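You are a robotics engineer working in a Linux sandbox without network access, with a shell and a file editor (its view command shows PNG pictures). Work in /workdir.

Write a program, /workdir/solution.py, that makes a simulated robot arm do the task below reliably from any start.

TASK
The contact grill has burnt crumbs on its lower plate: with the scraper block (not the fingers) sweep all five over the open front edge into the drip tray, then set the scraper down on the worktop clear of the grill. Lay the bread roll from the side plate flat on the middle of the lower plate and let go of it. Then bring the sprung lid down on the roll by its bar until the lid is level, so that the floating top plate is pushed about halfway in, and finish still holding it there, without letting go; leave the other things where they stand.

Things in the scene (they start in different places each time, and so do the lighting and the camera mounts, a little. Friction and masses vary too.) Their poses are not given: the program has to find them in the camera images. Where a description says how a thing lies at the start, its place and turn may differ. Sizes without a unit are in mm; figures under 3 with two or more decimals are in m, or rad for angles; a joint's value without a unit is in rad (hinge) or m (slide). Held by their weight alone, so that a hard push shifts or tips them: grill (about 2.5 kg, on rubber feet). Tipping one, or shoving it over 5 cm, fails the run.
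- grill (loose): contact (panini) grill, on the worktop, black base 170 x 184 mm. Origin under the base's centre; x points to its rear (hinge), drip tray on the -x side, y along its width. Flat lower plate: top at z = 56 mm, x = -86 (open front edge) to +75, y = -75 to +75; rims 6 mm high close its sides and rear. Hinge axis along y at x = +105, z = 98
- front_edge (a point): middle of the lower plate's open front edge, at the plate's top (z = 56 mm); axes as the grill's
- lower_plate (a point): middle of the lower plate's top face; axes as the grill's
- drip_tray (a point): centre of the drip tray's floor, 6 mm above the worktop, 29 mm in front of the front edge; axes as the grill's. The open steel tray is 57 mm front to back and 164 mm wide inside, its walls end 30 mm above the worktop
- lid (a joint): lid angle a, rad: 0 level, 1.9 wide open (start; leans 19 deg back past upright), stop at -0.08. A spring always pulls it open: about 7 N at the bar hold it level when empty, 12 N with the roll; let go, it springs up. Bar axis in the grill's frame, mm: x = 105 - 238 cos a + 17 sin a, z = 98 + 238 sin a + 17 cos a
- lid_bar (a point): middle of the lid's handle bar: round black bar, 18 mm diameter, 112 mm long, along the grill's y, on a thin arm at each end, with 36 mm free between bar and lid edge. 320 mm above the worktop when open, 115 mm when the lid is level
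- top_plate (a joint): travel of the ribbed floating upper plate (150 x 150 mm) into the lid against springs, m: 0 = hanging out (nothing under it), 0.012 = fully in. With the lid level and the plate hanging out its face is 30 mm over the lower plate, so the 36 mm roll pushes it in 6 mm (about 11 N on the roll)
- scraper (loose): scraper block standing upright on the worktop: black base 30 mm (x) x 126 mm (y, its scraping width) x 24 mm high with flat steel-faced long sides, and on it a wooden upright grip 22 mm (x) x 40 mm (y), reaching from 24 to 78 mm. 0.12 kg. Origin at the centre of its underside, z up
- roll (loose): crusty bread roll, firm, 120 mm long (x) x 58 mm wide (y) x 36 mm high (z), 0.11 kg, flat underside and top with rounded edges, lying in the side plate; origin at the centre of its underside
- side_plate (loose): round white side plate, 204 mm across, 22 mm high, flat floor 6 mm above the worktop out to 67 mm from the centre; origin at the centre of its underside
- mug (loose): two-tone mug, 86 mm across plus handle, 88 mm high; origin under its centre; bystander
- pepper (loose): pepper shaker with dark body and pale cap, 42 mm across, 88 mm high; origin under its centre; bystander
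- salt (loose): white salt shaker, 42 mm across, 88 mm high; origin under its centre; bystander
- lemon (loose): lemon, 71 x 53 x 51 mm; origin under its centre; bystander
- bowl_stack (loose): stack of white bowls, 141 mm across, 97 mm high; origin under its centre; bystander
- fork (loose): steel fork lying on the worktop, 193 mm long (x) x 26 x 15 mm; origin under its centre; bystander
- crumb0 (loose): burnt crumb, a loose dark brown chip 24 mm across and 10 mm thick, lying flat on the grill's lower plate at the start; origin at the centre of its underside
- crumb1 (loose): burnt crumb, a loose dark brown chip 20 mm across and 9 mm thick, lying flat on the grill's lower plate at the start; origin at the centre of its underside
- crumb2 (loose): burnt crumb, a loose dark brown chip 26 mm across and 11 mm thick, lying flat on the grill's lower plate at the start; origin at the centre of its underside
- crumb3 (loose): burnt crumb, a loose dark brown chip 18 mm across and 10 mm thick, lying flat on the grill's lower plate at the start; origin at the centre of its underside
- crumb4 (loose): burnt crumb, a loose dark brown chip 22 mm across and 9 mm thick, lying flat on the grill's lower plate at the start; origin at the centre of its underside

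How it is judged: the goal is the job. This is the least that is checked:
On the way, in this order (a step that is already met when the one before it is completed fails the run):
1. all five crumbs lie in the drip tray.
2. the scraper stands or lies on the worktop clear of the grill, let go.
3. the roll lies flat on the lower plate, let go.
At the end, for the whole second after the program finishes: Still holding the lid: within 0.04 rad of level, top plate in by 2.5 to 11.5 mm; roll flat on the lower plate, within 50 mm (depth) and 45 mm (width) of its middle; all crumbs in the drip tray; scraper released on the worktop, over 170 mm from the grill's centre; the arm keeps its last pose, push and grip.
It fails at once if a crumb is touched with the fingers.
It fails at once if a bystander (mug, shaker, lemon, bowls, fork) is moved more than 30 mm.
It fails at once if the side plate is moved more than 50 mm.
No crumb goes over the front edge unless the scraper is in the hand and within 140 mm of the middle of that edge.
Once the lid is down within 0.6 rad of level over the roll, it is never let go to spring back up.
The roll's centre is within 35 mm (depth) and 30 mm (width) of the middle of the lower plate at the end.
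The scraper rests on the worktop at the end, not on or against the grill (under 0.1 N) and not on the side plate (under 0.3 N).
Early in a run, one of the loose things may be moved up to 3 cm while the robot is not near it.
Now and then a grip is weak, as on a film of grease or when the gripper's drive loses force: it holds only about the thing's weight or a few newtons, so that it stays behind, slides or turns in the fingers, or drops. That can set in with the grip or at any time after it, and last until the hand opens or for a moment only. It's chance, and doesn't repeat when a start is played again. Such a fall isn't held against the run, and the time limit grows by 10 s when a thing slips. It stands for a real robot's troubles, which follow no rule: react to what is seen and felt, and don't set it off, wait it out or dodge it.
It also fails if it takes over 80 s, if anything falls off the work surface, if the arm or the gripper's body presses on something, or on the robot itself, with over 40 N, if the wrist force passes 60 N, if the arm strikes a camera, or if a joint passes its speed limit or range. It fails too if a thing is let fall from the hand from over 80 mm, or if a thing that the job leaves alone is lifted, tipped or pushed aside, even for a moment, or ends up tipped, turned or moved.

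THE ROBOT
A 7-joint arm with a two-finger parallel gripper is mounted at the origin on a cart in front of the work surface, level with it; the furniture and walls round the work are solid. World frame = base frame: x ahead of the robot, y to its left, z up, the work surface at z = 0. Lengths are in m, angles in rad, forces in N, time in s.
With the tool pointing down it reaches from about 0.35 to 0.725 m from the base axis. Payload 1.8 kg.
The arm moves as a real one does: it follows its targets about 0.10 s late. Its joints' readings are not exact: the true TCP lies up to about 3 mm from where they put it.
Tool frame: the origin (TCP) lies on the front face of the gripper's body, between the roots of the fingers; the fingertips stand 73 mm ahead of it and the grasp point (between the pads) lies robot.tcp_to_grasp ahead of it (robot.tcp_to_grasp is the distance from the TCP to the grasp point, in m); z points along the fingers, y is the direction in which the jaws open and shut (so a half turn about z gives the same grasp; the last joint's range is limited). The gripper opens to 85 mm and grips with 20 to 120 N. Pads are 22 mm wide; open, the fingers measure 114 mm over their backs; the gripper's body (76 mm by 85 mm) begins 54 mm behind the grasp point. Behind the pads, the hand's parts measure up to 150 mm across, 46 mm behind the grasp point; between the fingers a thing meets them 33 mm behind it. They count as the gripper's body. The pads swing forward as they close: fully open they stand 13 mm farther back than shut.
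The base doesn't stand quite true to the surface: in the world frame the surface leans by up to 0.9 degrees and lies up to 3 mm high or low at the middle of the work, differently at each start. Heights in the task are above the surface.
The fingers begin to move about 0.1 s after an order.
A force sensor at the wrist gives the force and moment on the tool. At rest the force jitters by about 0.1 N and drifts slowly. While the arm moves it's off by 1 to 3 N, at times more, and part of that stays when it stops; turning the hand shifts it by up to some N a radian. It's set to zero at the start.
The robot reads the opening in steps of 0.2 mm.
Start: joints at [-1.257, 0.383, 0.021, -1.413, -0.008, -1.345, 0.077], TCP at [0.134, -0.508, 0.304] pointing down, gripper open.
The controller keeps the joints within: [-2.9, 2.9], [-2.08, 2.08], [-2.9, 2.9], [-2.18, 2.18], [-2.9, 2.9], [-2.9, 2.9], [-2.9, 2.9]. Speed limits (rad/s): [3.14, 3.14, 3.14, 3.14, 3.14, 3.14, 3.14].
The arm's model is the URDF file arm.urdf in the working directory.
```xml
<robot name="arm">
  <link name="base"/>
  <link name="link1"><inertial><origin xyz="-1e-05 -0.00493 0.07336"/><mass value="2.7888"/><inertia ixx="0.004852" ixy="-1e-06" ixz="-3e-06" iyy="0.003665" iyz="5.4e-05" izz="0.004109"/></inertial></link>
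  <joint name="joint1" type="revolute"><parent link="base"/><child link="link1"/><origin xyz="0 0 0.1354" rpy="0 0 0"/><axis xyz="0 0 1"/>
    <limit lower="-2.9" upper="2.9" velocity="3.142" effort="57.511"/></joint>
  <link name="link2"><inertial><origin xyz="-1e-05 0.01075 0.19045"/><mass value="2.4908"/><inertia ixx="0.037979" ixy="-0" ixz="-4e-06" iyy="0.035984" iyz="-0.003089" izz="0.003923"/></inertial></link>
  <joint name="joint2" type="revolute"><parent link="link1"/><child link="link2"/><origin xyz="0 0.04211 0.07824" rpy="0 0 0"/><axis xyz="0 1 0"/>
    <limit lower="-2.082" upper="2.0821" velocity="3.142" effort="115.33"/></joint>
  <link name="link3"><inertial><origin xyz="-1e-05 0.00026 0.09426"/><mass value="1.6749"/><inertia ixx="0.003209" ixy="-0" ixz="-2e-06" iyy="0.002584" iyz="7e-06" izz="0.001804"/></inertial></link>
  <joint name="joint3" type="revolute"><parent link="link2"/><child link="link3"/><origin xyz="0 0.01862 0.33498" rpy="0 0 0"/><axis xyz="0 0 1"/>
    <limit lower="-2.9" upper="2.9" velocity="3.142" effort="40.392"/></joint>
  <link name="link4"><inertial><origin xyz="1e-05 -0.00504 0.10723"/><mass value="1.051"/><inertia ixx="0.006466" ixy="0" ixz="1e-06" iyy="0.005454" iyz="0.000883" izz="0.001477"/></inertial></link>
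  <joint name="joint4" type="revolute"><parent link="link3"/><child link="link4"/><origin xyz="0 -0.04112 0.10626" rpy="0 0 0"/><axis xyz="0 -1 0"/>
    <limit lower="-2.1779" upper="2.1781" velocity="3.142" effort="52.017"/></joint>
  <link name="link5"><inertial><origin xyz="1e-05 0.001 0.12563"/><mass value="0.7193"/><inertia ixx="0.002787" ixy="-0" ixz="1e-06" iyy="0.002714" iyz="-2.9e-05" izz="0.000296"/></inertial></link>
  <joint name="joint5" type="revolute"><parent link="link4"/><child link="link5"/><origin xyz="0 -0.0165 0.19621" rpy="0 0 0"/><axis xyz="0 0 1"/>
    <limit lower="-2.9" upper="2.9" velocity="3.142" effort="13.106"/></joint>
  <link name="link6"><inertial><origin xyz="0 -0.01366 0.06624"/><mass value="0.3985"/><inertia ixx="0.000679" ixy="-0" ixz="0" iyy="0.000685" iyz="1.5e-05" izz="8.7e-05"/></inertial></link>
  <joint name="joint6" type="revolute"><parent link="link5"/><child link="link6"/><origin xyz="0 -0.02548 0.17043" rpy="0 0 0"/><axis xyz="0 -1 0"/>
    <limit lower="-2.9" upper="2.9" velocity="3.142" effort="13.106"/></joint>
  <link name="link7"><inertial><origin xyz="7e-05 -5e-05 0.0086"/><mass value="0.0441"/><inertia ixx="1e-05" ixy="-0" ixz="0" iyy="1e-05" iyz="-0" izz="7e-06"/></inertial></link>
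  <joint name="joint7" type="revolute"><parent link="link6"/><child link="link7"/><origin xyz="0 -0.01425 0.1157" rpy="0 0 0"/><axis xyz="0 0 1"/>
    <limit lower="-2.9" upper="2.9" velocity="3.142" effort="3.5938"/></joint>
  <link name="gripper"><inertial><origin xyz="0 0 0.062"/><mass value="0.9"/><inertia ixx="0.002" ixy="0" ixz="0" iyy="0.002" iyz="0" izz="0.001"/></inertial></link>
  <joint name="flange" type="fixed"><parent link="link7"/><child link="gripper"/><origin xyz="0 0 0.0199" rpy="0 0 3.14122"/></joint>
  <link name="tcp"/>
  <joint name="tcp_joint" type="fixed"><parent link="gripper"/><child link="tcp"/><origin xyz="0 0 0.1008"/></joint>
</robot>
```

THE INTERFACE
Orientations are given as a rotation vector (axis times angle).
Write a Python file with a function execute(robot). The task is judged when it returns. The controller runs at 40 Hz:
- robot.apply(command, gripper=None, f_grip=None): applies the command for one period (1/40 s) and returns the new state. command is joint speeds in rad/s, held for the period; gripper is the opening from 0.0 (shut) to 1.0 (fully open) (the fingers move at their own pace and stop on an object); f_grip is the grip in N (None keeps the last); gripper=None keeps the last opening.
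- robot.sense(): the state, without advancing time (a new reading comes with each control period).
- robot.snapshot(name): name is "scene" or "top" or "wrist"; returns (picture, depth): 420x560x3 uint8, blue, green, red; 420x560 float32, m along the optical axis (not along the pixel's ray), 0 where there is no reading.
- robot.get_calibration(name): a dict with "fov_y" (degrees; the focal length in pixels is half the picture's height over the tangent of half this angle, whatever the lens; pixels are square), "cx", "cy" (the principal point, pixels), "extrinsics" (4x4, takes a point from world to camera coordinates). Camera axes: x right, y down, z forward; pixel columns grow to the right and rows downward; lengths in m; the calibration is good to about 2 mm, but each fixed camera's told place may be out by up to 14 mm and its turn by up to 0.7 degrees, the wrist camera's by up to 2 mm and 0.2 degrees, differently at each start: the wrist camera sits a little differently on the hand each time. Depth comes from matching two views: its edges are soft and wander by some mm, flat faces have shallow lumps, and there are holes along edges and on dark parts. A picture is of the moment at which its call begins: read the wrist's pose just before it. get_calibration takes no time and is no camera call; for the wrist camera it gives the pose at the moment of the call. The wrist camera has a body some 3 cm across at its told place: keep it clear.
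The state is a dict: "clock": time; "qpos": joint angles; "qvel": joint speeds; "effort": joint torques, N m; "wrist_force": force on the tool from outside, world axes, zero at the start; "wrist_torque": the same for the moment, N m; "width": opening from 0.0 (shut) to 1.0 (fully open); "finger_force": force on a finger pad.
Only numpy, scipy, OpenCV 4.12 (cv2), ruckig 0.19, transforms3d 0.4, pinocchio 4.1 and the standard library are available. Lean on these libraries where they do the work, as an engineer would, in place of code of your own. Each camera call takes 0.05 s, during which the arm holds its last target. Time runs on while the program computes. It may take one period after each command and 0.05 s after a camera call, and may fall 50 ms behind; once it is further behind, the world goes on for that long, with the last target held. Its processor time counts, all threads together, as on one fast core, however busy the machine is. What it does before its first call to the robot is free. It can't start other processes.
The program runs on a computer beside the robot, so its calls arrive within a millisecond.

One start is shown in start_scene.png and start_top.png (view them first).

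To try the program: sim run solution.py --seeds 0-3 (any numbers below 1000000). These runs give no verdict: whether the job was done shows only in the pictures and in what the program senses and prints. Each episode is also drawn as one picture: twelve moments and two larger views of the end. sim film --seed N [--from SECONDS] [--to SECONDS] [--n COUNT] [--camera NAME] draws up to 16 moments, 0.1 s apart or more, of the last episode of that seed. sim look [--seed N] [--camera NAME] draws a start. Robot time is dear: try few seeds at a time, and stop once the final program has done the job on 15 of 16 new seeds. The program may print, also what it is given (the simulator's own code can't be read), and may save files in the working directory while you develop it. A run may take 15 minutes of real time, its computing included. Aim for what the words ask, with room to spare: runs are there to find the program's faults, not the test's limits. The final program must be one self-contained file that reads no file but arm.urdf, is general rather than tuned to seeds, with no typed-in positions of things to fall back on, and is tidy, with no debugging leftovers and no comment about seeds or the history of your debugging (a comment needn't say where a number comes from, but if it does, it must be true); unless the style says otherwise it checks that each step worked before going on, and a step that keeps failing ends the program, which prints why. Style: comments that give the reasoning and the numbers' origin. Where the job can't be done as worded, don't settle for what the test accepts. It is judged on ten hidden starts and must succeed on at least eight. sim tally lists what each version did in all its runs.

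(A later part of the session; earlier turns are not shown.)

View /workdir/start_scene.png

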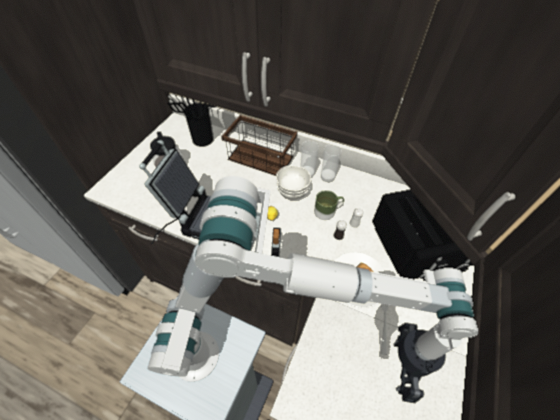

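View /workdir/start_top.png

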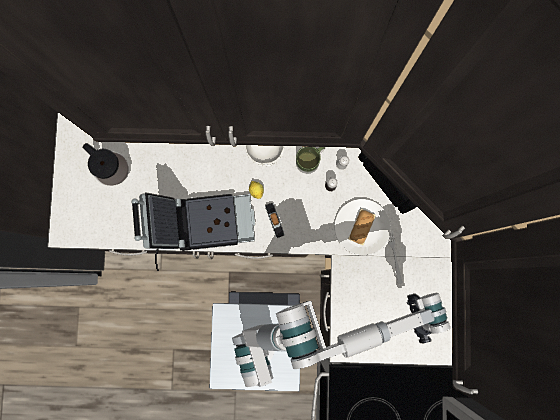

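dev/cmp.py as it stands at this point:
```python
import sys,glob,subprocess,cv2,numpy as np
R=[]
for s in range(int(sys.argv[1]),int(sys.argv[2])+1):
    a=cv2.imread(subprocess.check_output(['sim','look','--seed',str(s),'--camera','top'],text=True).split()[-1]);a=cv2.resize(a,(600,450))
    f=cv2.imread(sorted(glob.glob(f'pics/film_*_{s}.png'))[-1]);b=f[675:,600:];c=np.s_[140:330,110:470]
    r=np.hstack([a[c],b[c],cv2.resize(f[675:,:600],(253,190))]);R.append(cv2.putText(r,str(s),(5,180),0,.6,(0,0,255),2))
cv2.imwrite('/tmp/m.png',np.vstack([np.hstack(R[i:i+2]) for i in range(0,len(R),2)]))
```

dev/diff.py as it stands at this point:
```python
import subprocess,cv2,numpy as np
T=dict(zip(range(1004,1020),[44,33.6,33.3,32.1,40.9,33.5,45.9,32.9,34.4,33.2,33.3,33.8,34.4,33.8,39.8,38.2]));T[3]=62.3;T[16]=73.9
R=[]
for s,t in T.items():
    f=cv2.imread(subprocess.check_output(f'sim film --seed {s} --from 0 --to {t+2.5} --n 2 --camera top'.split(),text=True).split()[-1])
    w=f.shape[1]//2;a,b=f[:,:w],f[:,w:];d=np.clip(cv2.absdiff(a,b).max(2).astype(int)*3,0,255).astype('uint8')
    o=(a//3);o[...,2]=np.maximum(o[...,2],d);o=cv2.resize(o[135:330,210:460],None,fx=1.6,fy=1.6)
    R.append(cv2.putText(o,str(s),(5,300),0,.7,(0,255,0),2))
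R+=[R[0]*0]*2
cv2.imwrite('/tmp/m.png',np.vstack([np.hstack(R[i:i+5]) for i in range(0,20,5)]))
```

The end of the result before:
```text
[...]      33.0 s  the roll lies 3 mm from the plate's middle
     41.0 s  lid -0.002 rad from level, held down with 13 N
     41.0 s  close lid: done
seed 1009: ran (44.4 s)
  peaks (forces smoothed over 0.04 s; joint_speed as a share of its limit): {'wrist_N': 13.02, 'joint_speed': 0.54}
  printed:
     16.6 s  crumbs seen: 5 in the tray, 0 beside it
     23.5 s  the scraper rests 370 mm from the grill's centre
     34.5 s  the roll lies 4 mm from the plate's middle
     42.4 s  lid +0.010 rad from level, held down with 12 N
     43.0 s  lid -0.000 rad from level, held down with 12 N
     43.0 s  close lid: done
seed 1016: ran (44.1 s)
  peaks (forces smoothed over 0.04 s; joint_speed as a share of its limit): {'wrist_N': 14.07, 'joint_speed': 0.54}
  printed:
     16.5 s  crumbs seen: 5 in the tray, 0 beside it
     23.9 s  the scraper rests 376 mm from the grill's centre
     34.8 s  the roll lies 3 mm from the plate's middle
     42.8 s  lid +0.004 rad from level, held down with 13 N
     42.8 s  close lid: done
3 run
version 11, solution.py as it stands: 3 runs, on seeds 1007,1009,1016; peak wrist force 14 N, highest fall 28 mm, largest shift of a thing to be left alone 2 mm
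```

```bash
cd /workdir; sim run solution.py --seeds 2000-2007 | grep -v -e 'survey: done' -e 'crumbs: done' -e 'scraper: done' -e 'roll: done' -e drawn -e printed; sim tally | tail -1; python3 dev/cmp.py 2000 2007
```

View /tmp/m.png

```text
seed 2000: ran (43.98 s, 0.05 s of it while the program computed)
  peaks (forces smoothed over 0.04 s; joint_speed as a share of its limit): {'wrist_N': 14.74, 'joint_speed': 0.56}
     16.6 s  crumbs seen: 5 in the tray, 0 beside it
     23.5 s  the scraper rests 283 mm from the grill's centre
     34.6 s  the roll lies 6 mm from the plate's middle
     42.6 s  lid -0.004 rad from level, held down with 13 N
     42.6 s  close lid: done
seed 2001: ran (43.95 s)
  peaks (forces smoothed over 0.04 s; joint_speed as a share of its limit): {'wrist_N': 13.0, 'joint_speed': 0.55}
     16.8 s  crumbs seen: 5 in the tray, 0 beside it
     23.9 s  the scraper rests 391 mm from the grill's centre
     34.7 s  the roll lies 8 mm from the plate's middle
     42.6 s  lid +0.006 rad from level, held down with 13 N
     42.6 s  close lid: done
seed 2002: ran (45.0 s)
  peaks (forces smoothed over 0.04 s; joint_speed as a share of its limit): {'wrist_N': 12.85, 'joint_speed': 0.54}
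     17.2 s  crumbs seen: 5 in the tray, 0 beside it
     24.2 s  the scraper rests 414 mm from the grill's centre
     35.7 s  the roll lies 3 mm from the plate's middle
     43.6 s  lid +0.005 rad from level, held down with 12 N
     43.6 s  close lid: done
seed 2003: ran (43.68 s)
  peaks (forces smoothed over 0.04 s; joint_speed as a share of its limit): {'wrist_N': 13.89, 'joint_speed': 0.54}
     16.4 s  crumbs seen: 5 in the tray, 0 beside it
     23.2 s  the scraper rests 313 mm from the grill's centre
     34.4 s  the roll lies 8 mm from the plate's middle
     42.3 s  lid +0.000 rad from level, held down with 13 N
     42.3 s  close lid: done
seed 2004: ran (43.11 s, 0.06 s of it while the program computed)
  peaks (forces smoothed over 0.04 s; joint_speed as a share of its limit): {'wrist_N': 14.17, 'joint_speed': 0.54}
     16.1 s  crumbs seen: 5 in the tray, 0 beside it
     22.8 s  the scraper rests 321 mm from the grill's centre
     33.8 s  the roll lies 6 mm from the plate's middle
     41.8 s  lid -0.001 rad from level, held down with 13 N
     41.8 s  close lid: done
seed 2005: ran (44.33 s)
  peaks (forces smoothed over 0.04 s; joint_speed as a share of its limit): {'wrist_N': 14.44, 'joint_speed': 0.55}
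     16.6 s  crumbs seen: 4 in the tray, 0 beside it
     23.4 s  the scraper rests 360 mm from the grill's centre
     35.0 s  the roll lies 1 mm from the plate's middle
     43.0 s  lid +0.001 rad from level, held down with 12 N
     43.0 s  close lid: done
seed 2006: ran (44.03 s, 0.06 s of it while the program computed)
  peaks (forces smoothed over 0.04 s; joint_speed as a share of its limit): {'wrist_N': 14.67, 'joint_speed': 0.53}
     16.2 s  crumbs seen: 5 in the tray, 0 beside it
     23.0 s  the scraper rests 324 mm from the grill's centre
     34.0 s  the roll lies 9 mm from the plate's middle
     42.0 s  lid +0.008 rad from level, held down with 13 N
     42.7 s  lid -0.000 rad from level, held down with 14 N
     42.7 s  close lid: done
seed 2007: ran (43.28 s)
  peaks (forces smoothed over 0.04 s; joint_speed as a share of its limit): {'wrist_N': 14.57, 'joint_speed': 0.53}
     16.3 s  crumbs seen: 5 in the tray, 0 beside it
     22.9 s  the scraper rests 291 mm from the grill's centre
     34.0 s  the roll lies 3 mm from the plate's middle
     41.9 s  lid +0.001 rad from level, held down with 14 N
     41.9 s  close lid: done
8 run
version 11, solution.py as it stands: 11 runs, on seeds 1007,1009,1016,2000-2007; peak wrist force 15 N, highest fall 28 mm, largest shift of a thing to be left alone 3 mm
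```

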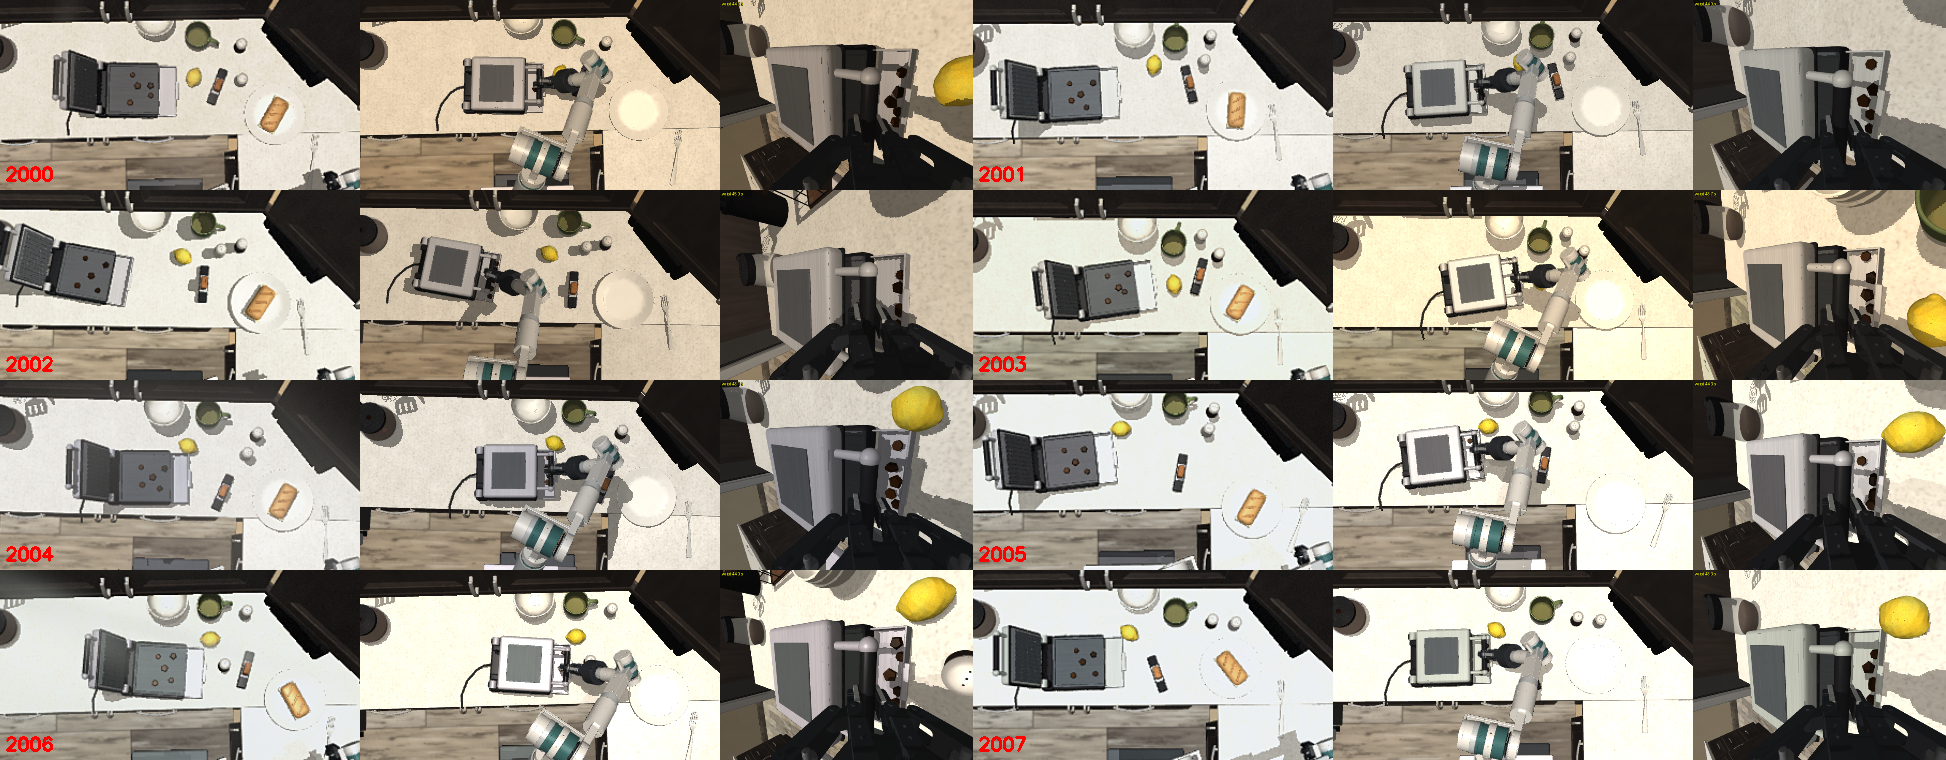

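```bash
cd /workdir; sim run solution.py --seeds 2008-2015 > /tmp/o.txt; grep -v -e 'survey: done' -e 'crumbs: done' -e 'scraper: done' -e 'roll: done' -e drawn -e printed /tmp/o.txt; sim tally | tail -1; python3 dev/cmp.py 2008 2015; cp /tmp/m.png /tmp/m2.png
T=$(grep 'load roll: done' /tmp/o.txt | awk '{printf ","$1}')
sed -i "s/^T=.*/T=dict(zip(range(2000,2016),[34.6,34.7,35.7,34.4,33.8,35,34,34$T]))/; s/^R+=.*/R+=[R[0]*0]*(16-len(R))/; s/R\[i:i+5\]) for i in range(0,20,5)/R[i:i+4]) for i in range(0,16,4)/" dev/diff.py; python3 dev/diff.py; cp $(sim film --seed 2005 --from 16.5 --to 17.6 --n 2 --camera wrist|cut -d' ' -f2) /tmp/a.png
```

View /tmp/m2.png

View /tmp/m.png

View /tmp/a.png

```text
seed 2008: ran (45.5 s)
  peaks (forces smoothed over 0.04 s; joint_speed as a share of its limit): {'wrist_N': 13.36, 'joint_speed': 0.54}
     17.4 s  crumbs seen: 5 in the tray, 0 beside it
     24.7 s  the scraper rests 381 mm from the grill's centre
     36.2 s  the roll lies 6 mm from the plate's middle
     44.1 s  lid +0.002 rad from level, held down with 12 N
     44.1 s  close lid: done
seed 2009: ran (48.65 s)
  peaks (forces smoothed over 0.04 s; joint_speed as a share of its limit): {'wrist_N': 13.22, 'joint_speed': 0.54}
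      8.6 s  sweep crumbs: the grip has gone weak
     10.9 s  the scraper was put down again
     21.6 s  crumbs seen: 4 in the tray, 0 beside it
     28.4 s  the scraper rests 303 mm from the grill's centre
     39.4 s  the roll lies 7 mm from the plate's middle
     47.3 s  lid +0.007 rad from level, held down with 13 N
     47.3 s  close lid: done
seed 2010: ran (42.9 s)
  peaks (forces smoothed over 0.04 s; joint_speed as a share of its limit): {'wrist_N': 13.86, 'joint_speed': 0.54}
     15.8 s  crumbs seen: 4 in the tray, 0 beside it
     22.2 s  the scraper rests 225 mm from the grill's centre
     33.0 s  the roll lies 4 mm from the plate's middle
     40.9 s  lid +0.008 rad from level, held down with 12 N
     41.5 s  lid +0.001 rad from level, held down with 13 N
     41.5 s  close lid: done
seed 2011: ran (44.6 s)
  peaks (forces smoothed over 0.04 s; joint_speed as a share of its limit): {'wrist_N': 14.56, 'joint_speed': 0.54}
     16.5 s  crumbs seen: 5 in the tray, 0 beside it
     23.5 s  the scraper rests 352 mm from the grill's centre
     34.7 s  the roll lies 2 mm from the plate's middle
     42.6 s  lid +0.009 rad from level, held down with 13 N
     43.2 s  lid +0.001 rad from level, held down with 14 N
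     43.2 s  close lid: done
seed 2012: ran (42.55 s)
  peaks (forces smoothed over 0.04 s; joint_speed as a share of its limit): {'wrist_N': 14.61, 'joint_speed': 0.55}
     15.9 s  crumbs seen: 5 in the tray, 0 beside it
     22.4 s  the scraper rests 225 mm from the grill's centre
     33.3 s  the roll lies 7 mm from the plate's middle
     41.2 s  lid +0.005 rad from level, held down with 13 N
     41.2 s  close lid: done
seed 2013: ran (43.9 s)
  peaks (forces smoothed over 0.04 s; joint_speed as a share of its limit): {'wrist_N': 14.22, 'joint_speed': 0.55}
     15.8 s  crumbs seen: 5 in the tray, 0 beside it
     22.4 s  the scraper rests 273 mm from the grill's centre
     33.3 s  the roll lies 6 mm from the plate's middle
     41.2 s  lid -0.009 rad from level, held down with 13 N
     41.9 s  lid -0.009 rad from level, held down with 13 N
     42.5 s  lid +0.003 rad from level, held down with 11 N
     42.5 s  close lid: done
seed 2014: ran (44.18 s, 0.06 s of it while the program computed)
  peaks (forces smoothed over 0.04 s; joint_speed as a share of its limit): {'wrist_N': 14.37, 'joint_speed': 0.55}
     16.5 s  crumbs seen: 5 in the tray, 0 beside it
     23.7 s  the scraper rests 371 mm from the grill's centre
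     34.9 s  the roll lies 2 mm from the plate's middle
     42.8 s  lid -0.001 rad from level, held down with 13 N
     42.8 s  close lid: done
seed 2015: ran (44.93 s, 0.05 s of it while the program computed)
  peaks (forces smoothed over 0.04 s; joint_speed as a share of its limit): {'wrist_N': 14.42, 'joint_speed': 0.54}
     16.6 s  crumbs seen: 5 in the tray, 0 beside it
     23.2 s  the scraper rests 267 mm from the grill's centre
     30.4 s  load roll: the grip has gone weak
     35.0 s  the roll lies 3 mm from the plate's middle
     42.9 s  lid +0.008 rad from level, held down with 13 N
     43.6 s  lid -0.000 rad from level, held down with 13 N
     43.6 s  close lid: done
8 run
version 11, solution.py as it stands: 19 runs, on seeds 1007,1009,1016,2000-2015; peak wrist force 15 N, highest fall 29 mm, largest shift of a thing to be left alone 3 mm
```

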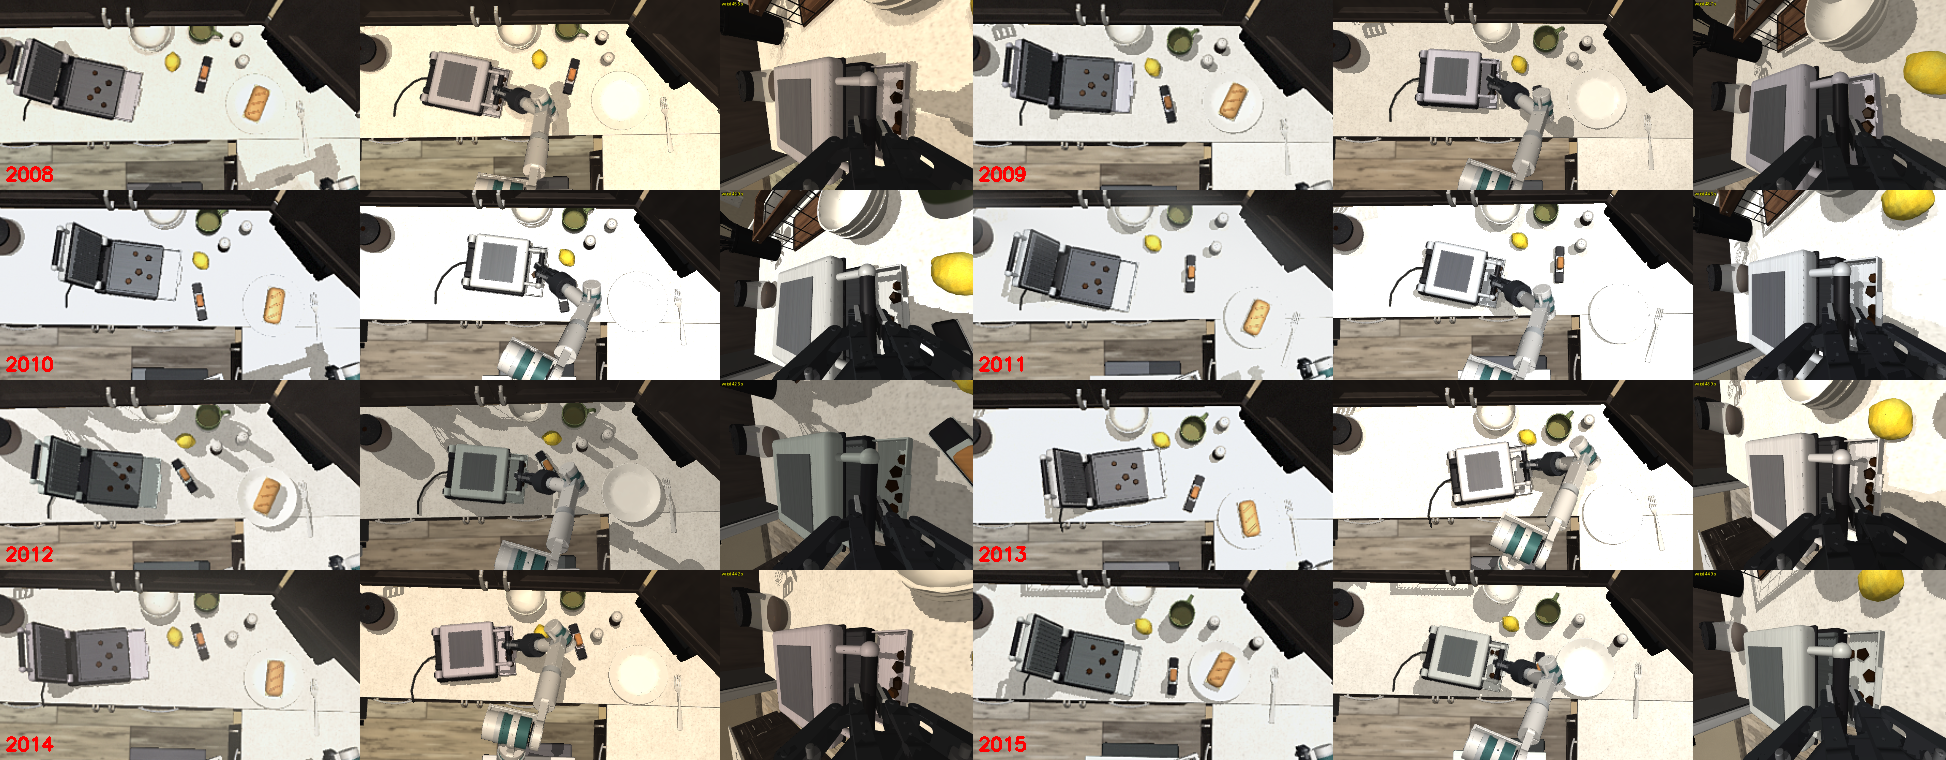

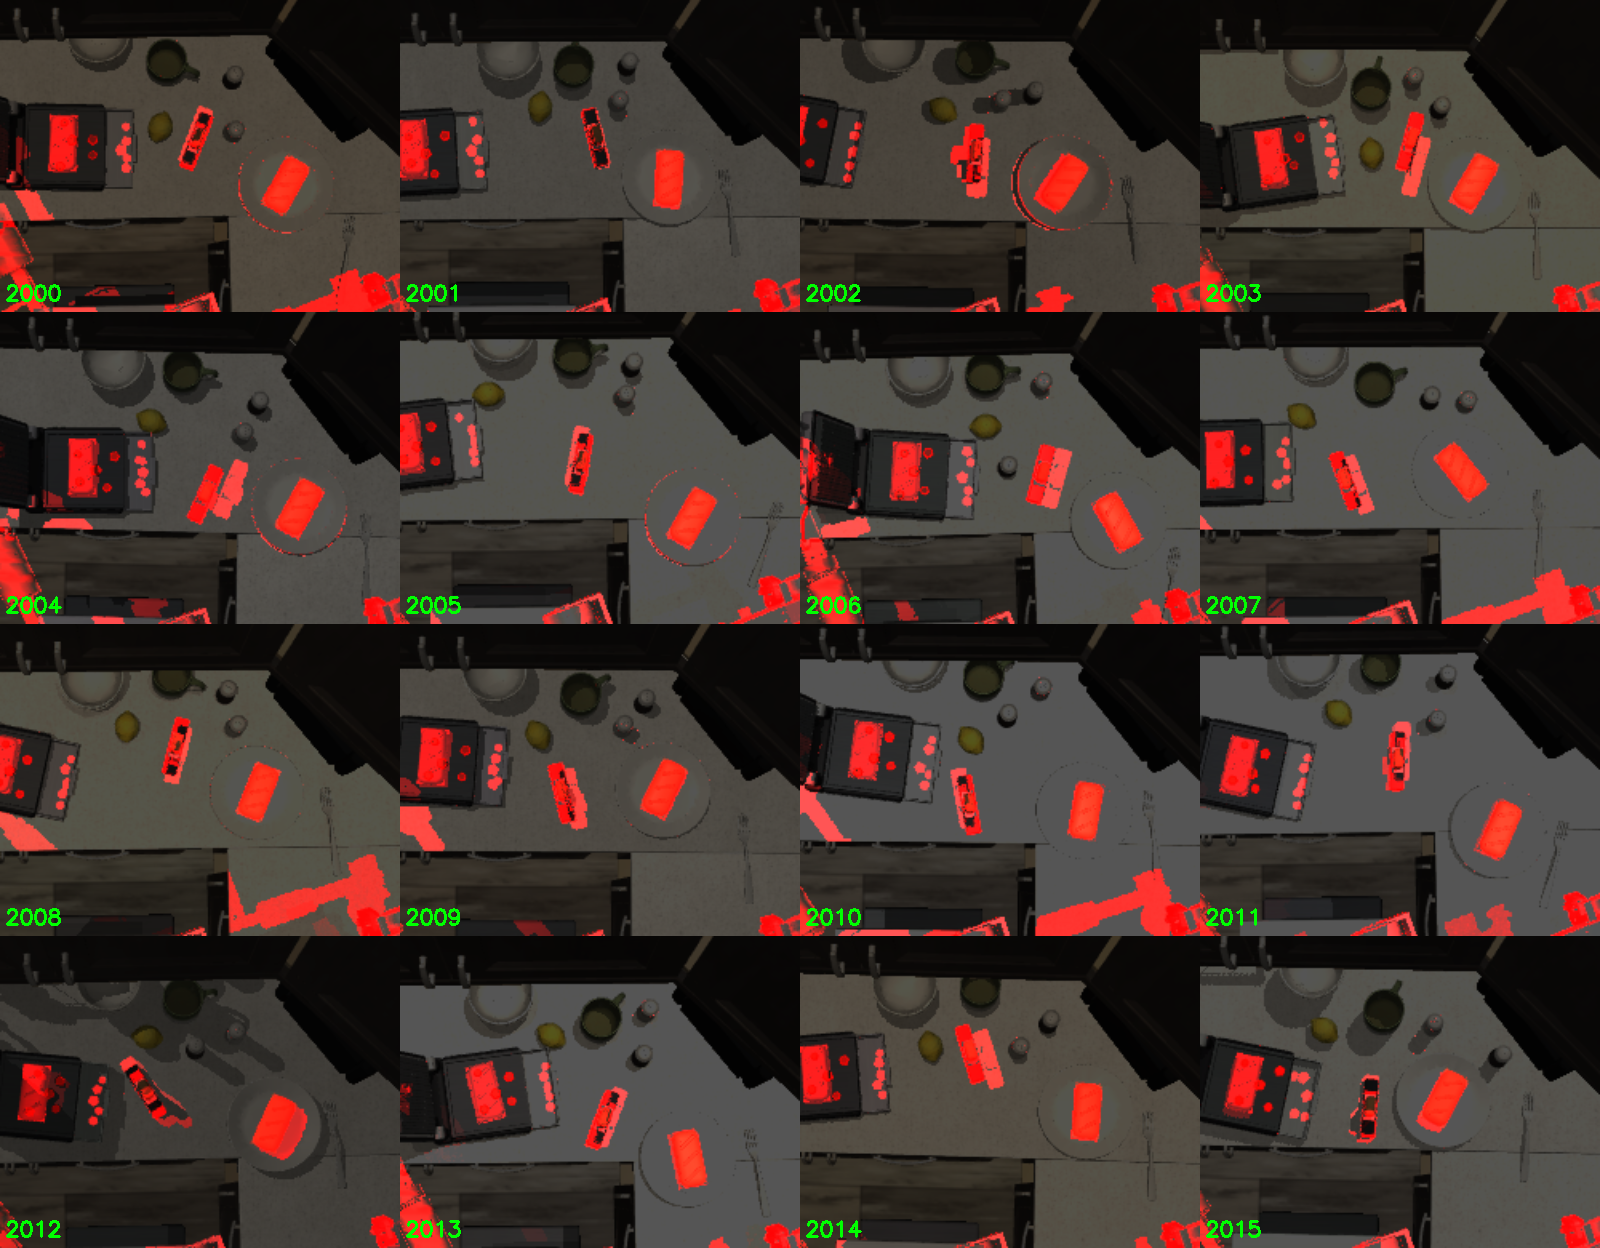

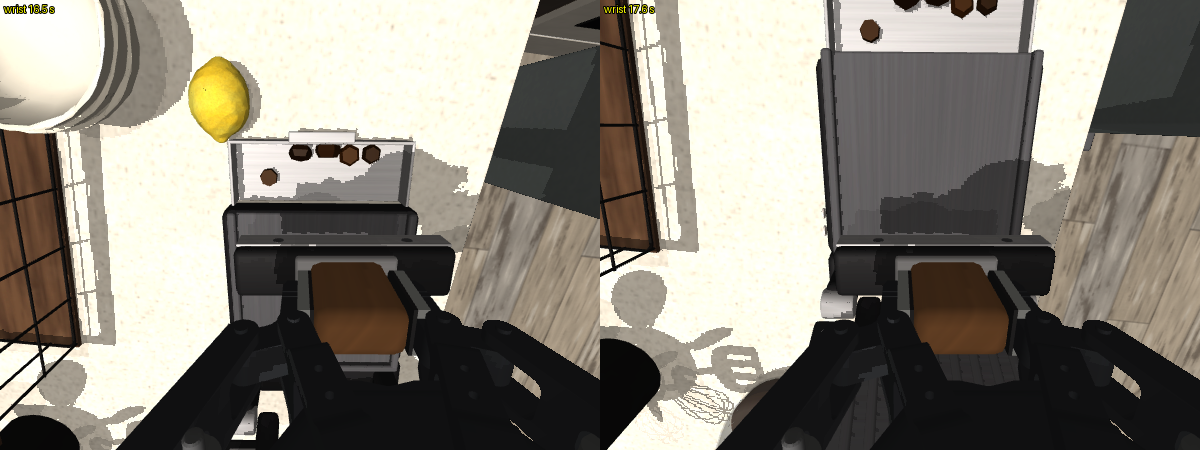

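```bash
cd /workdir; a=$(sim film --seed 2009 --from 21.5 --to 39.2 --n 2 --camera wrist|cut -d' ' -f2); b=$(sim film --seed 2010 --from 15.7 --to 32.8 --n 2 --camera wrist|cut -d' ' -f2); python3 -c "
import cv2,numpy as np
cv2.imwrite('/tmp/m.png',cv2.resize(np.vstack([cv2.imread('$a')[:330],cv2.imread('$b')[:330]]),None,fx=1.6,fy=1.6))"
```

View /tmp/m.png

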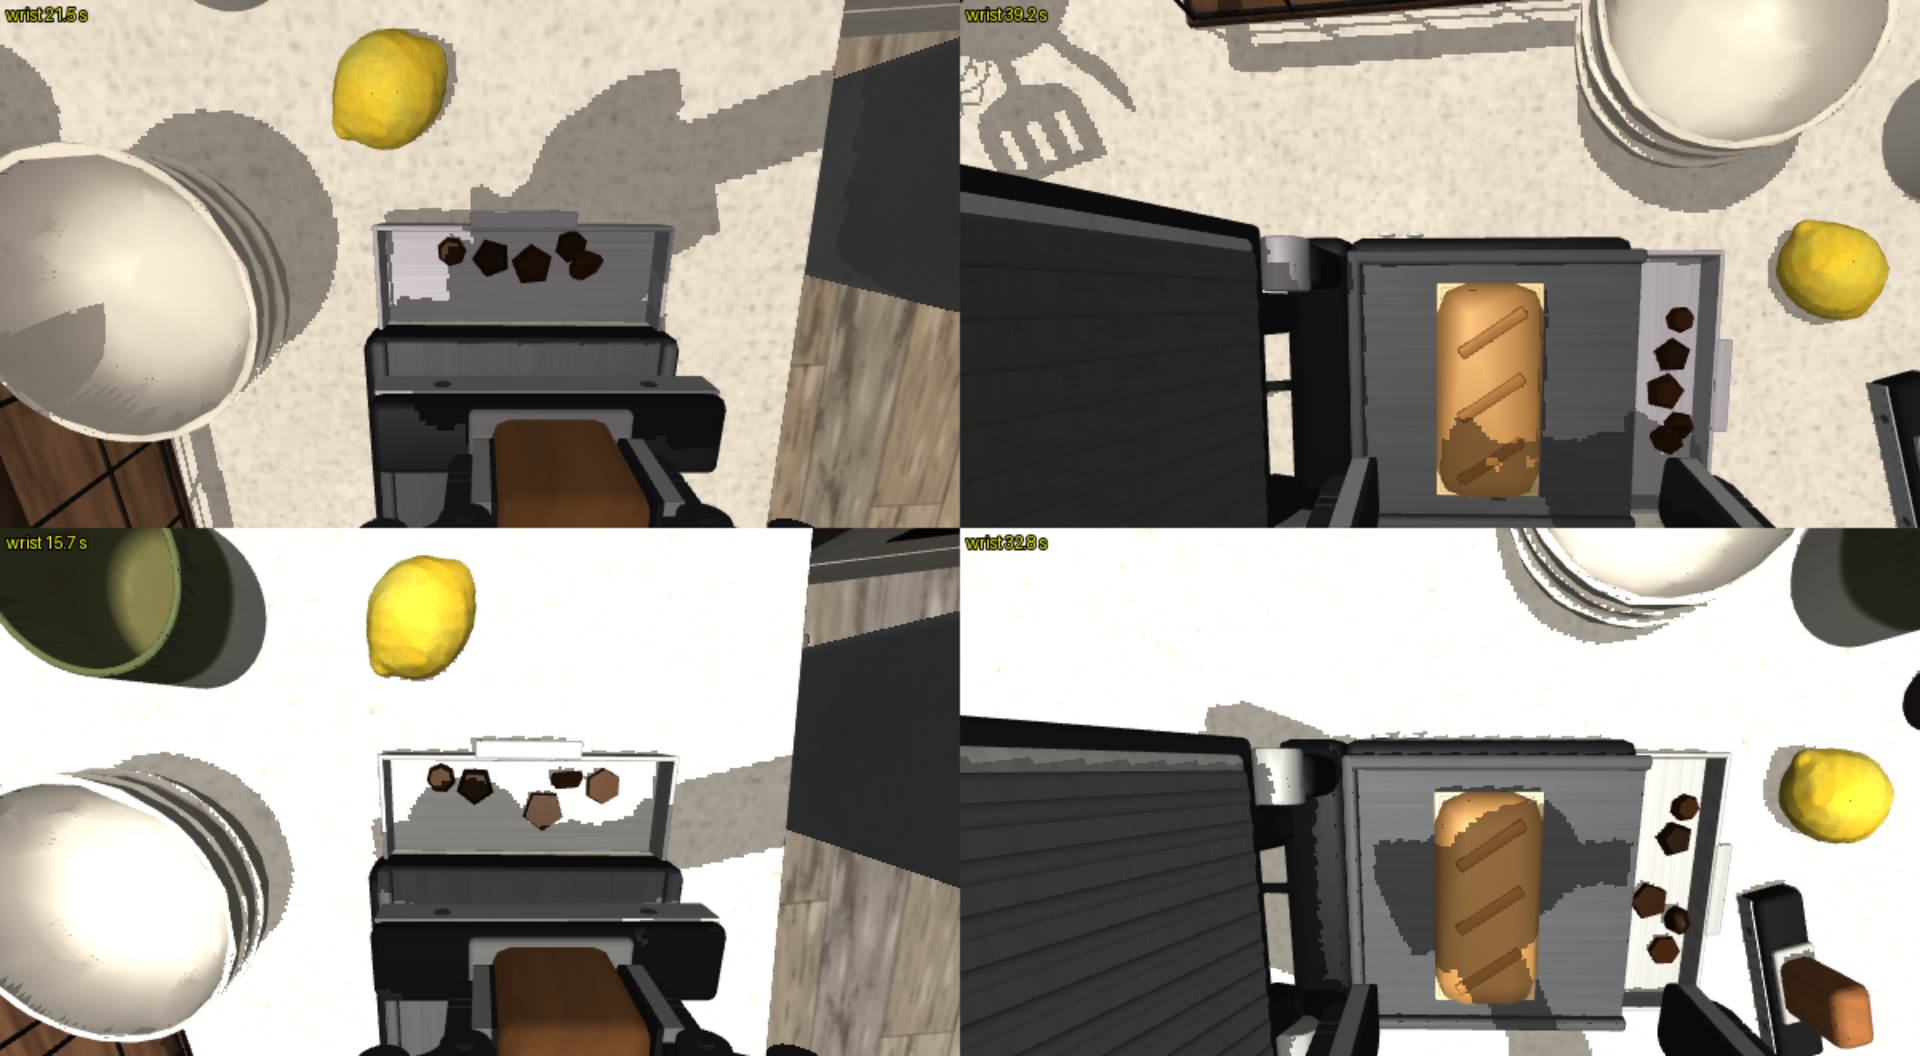

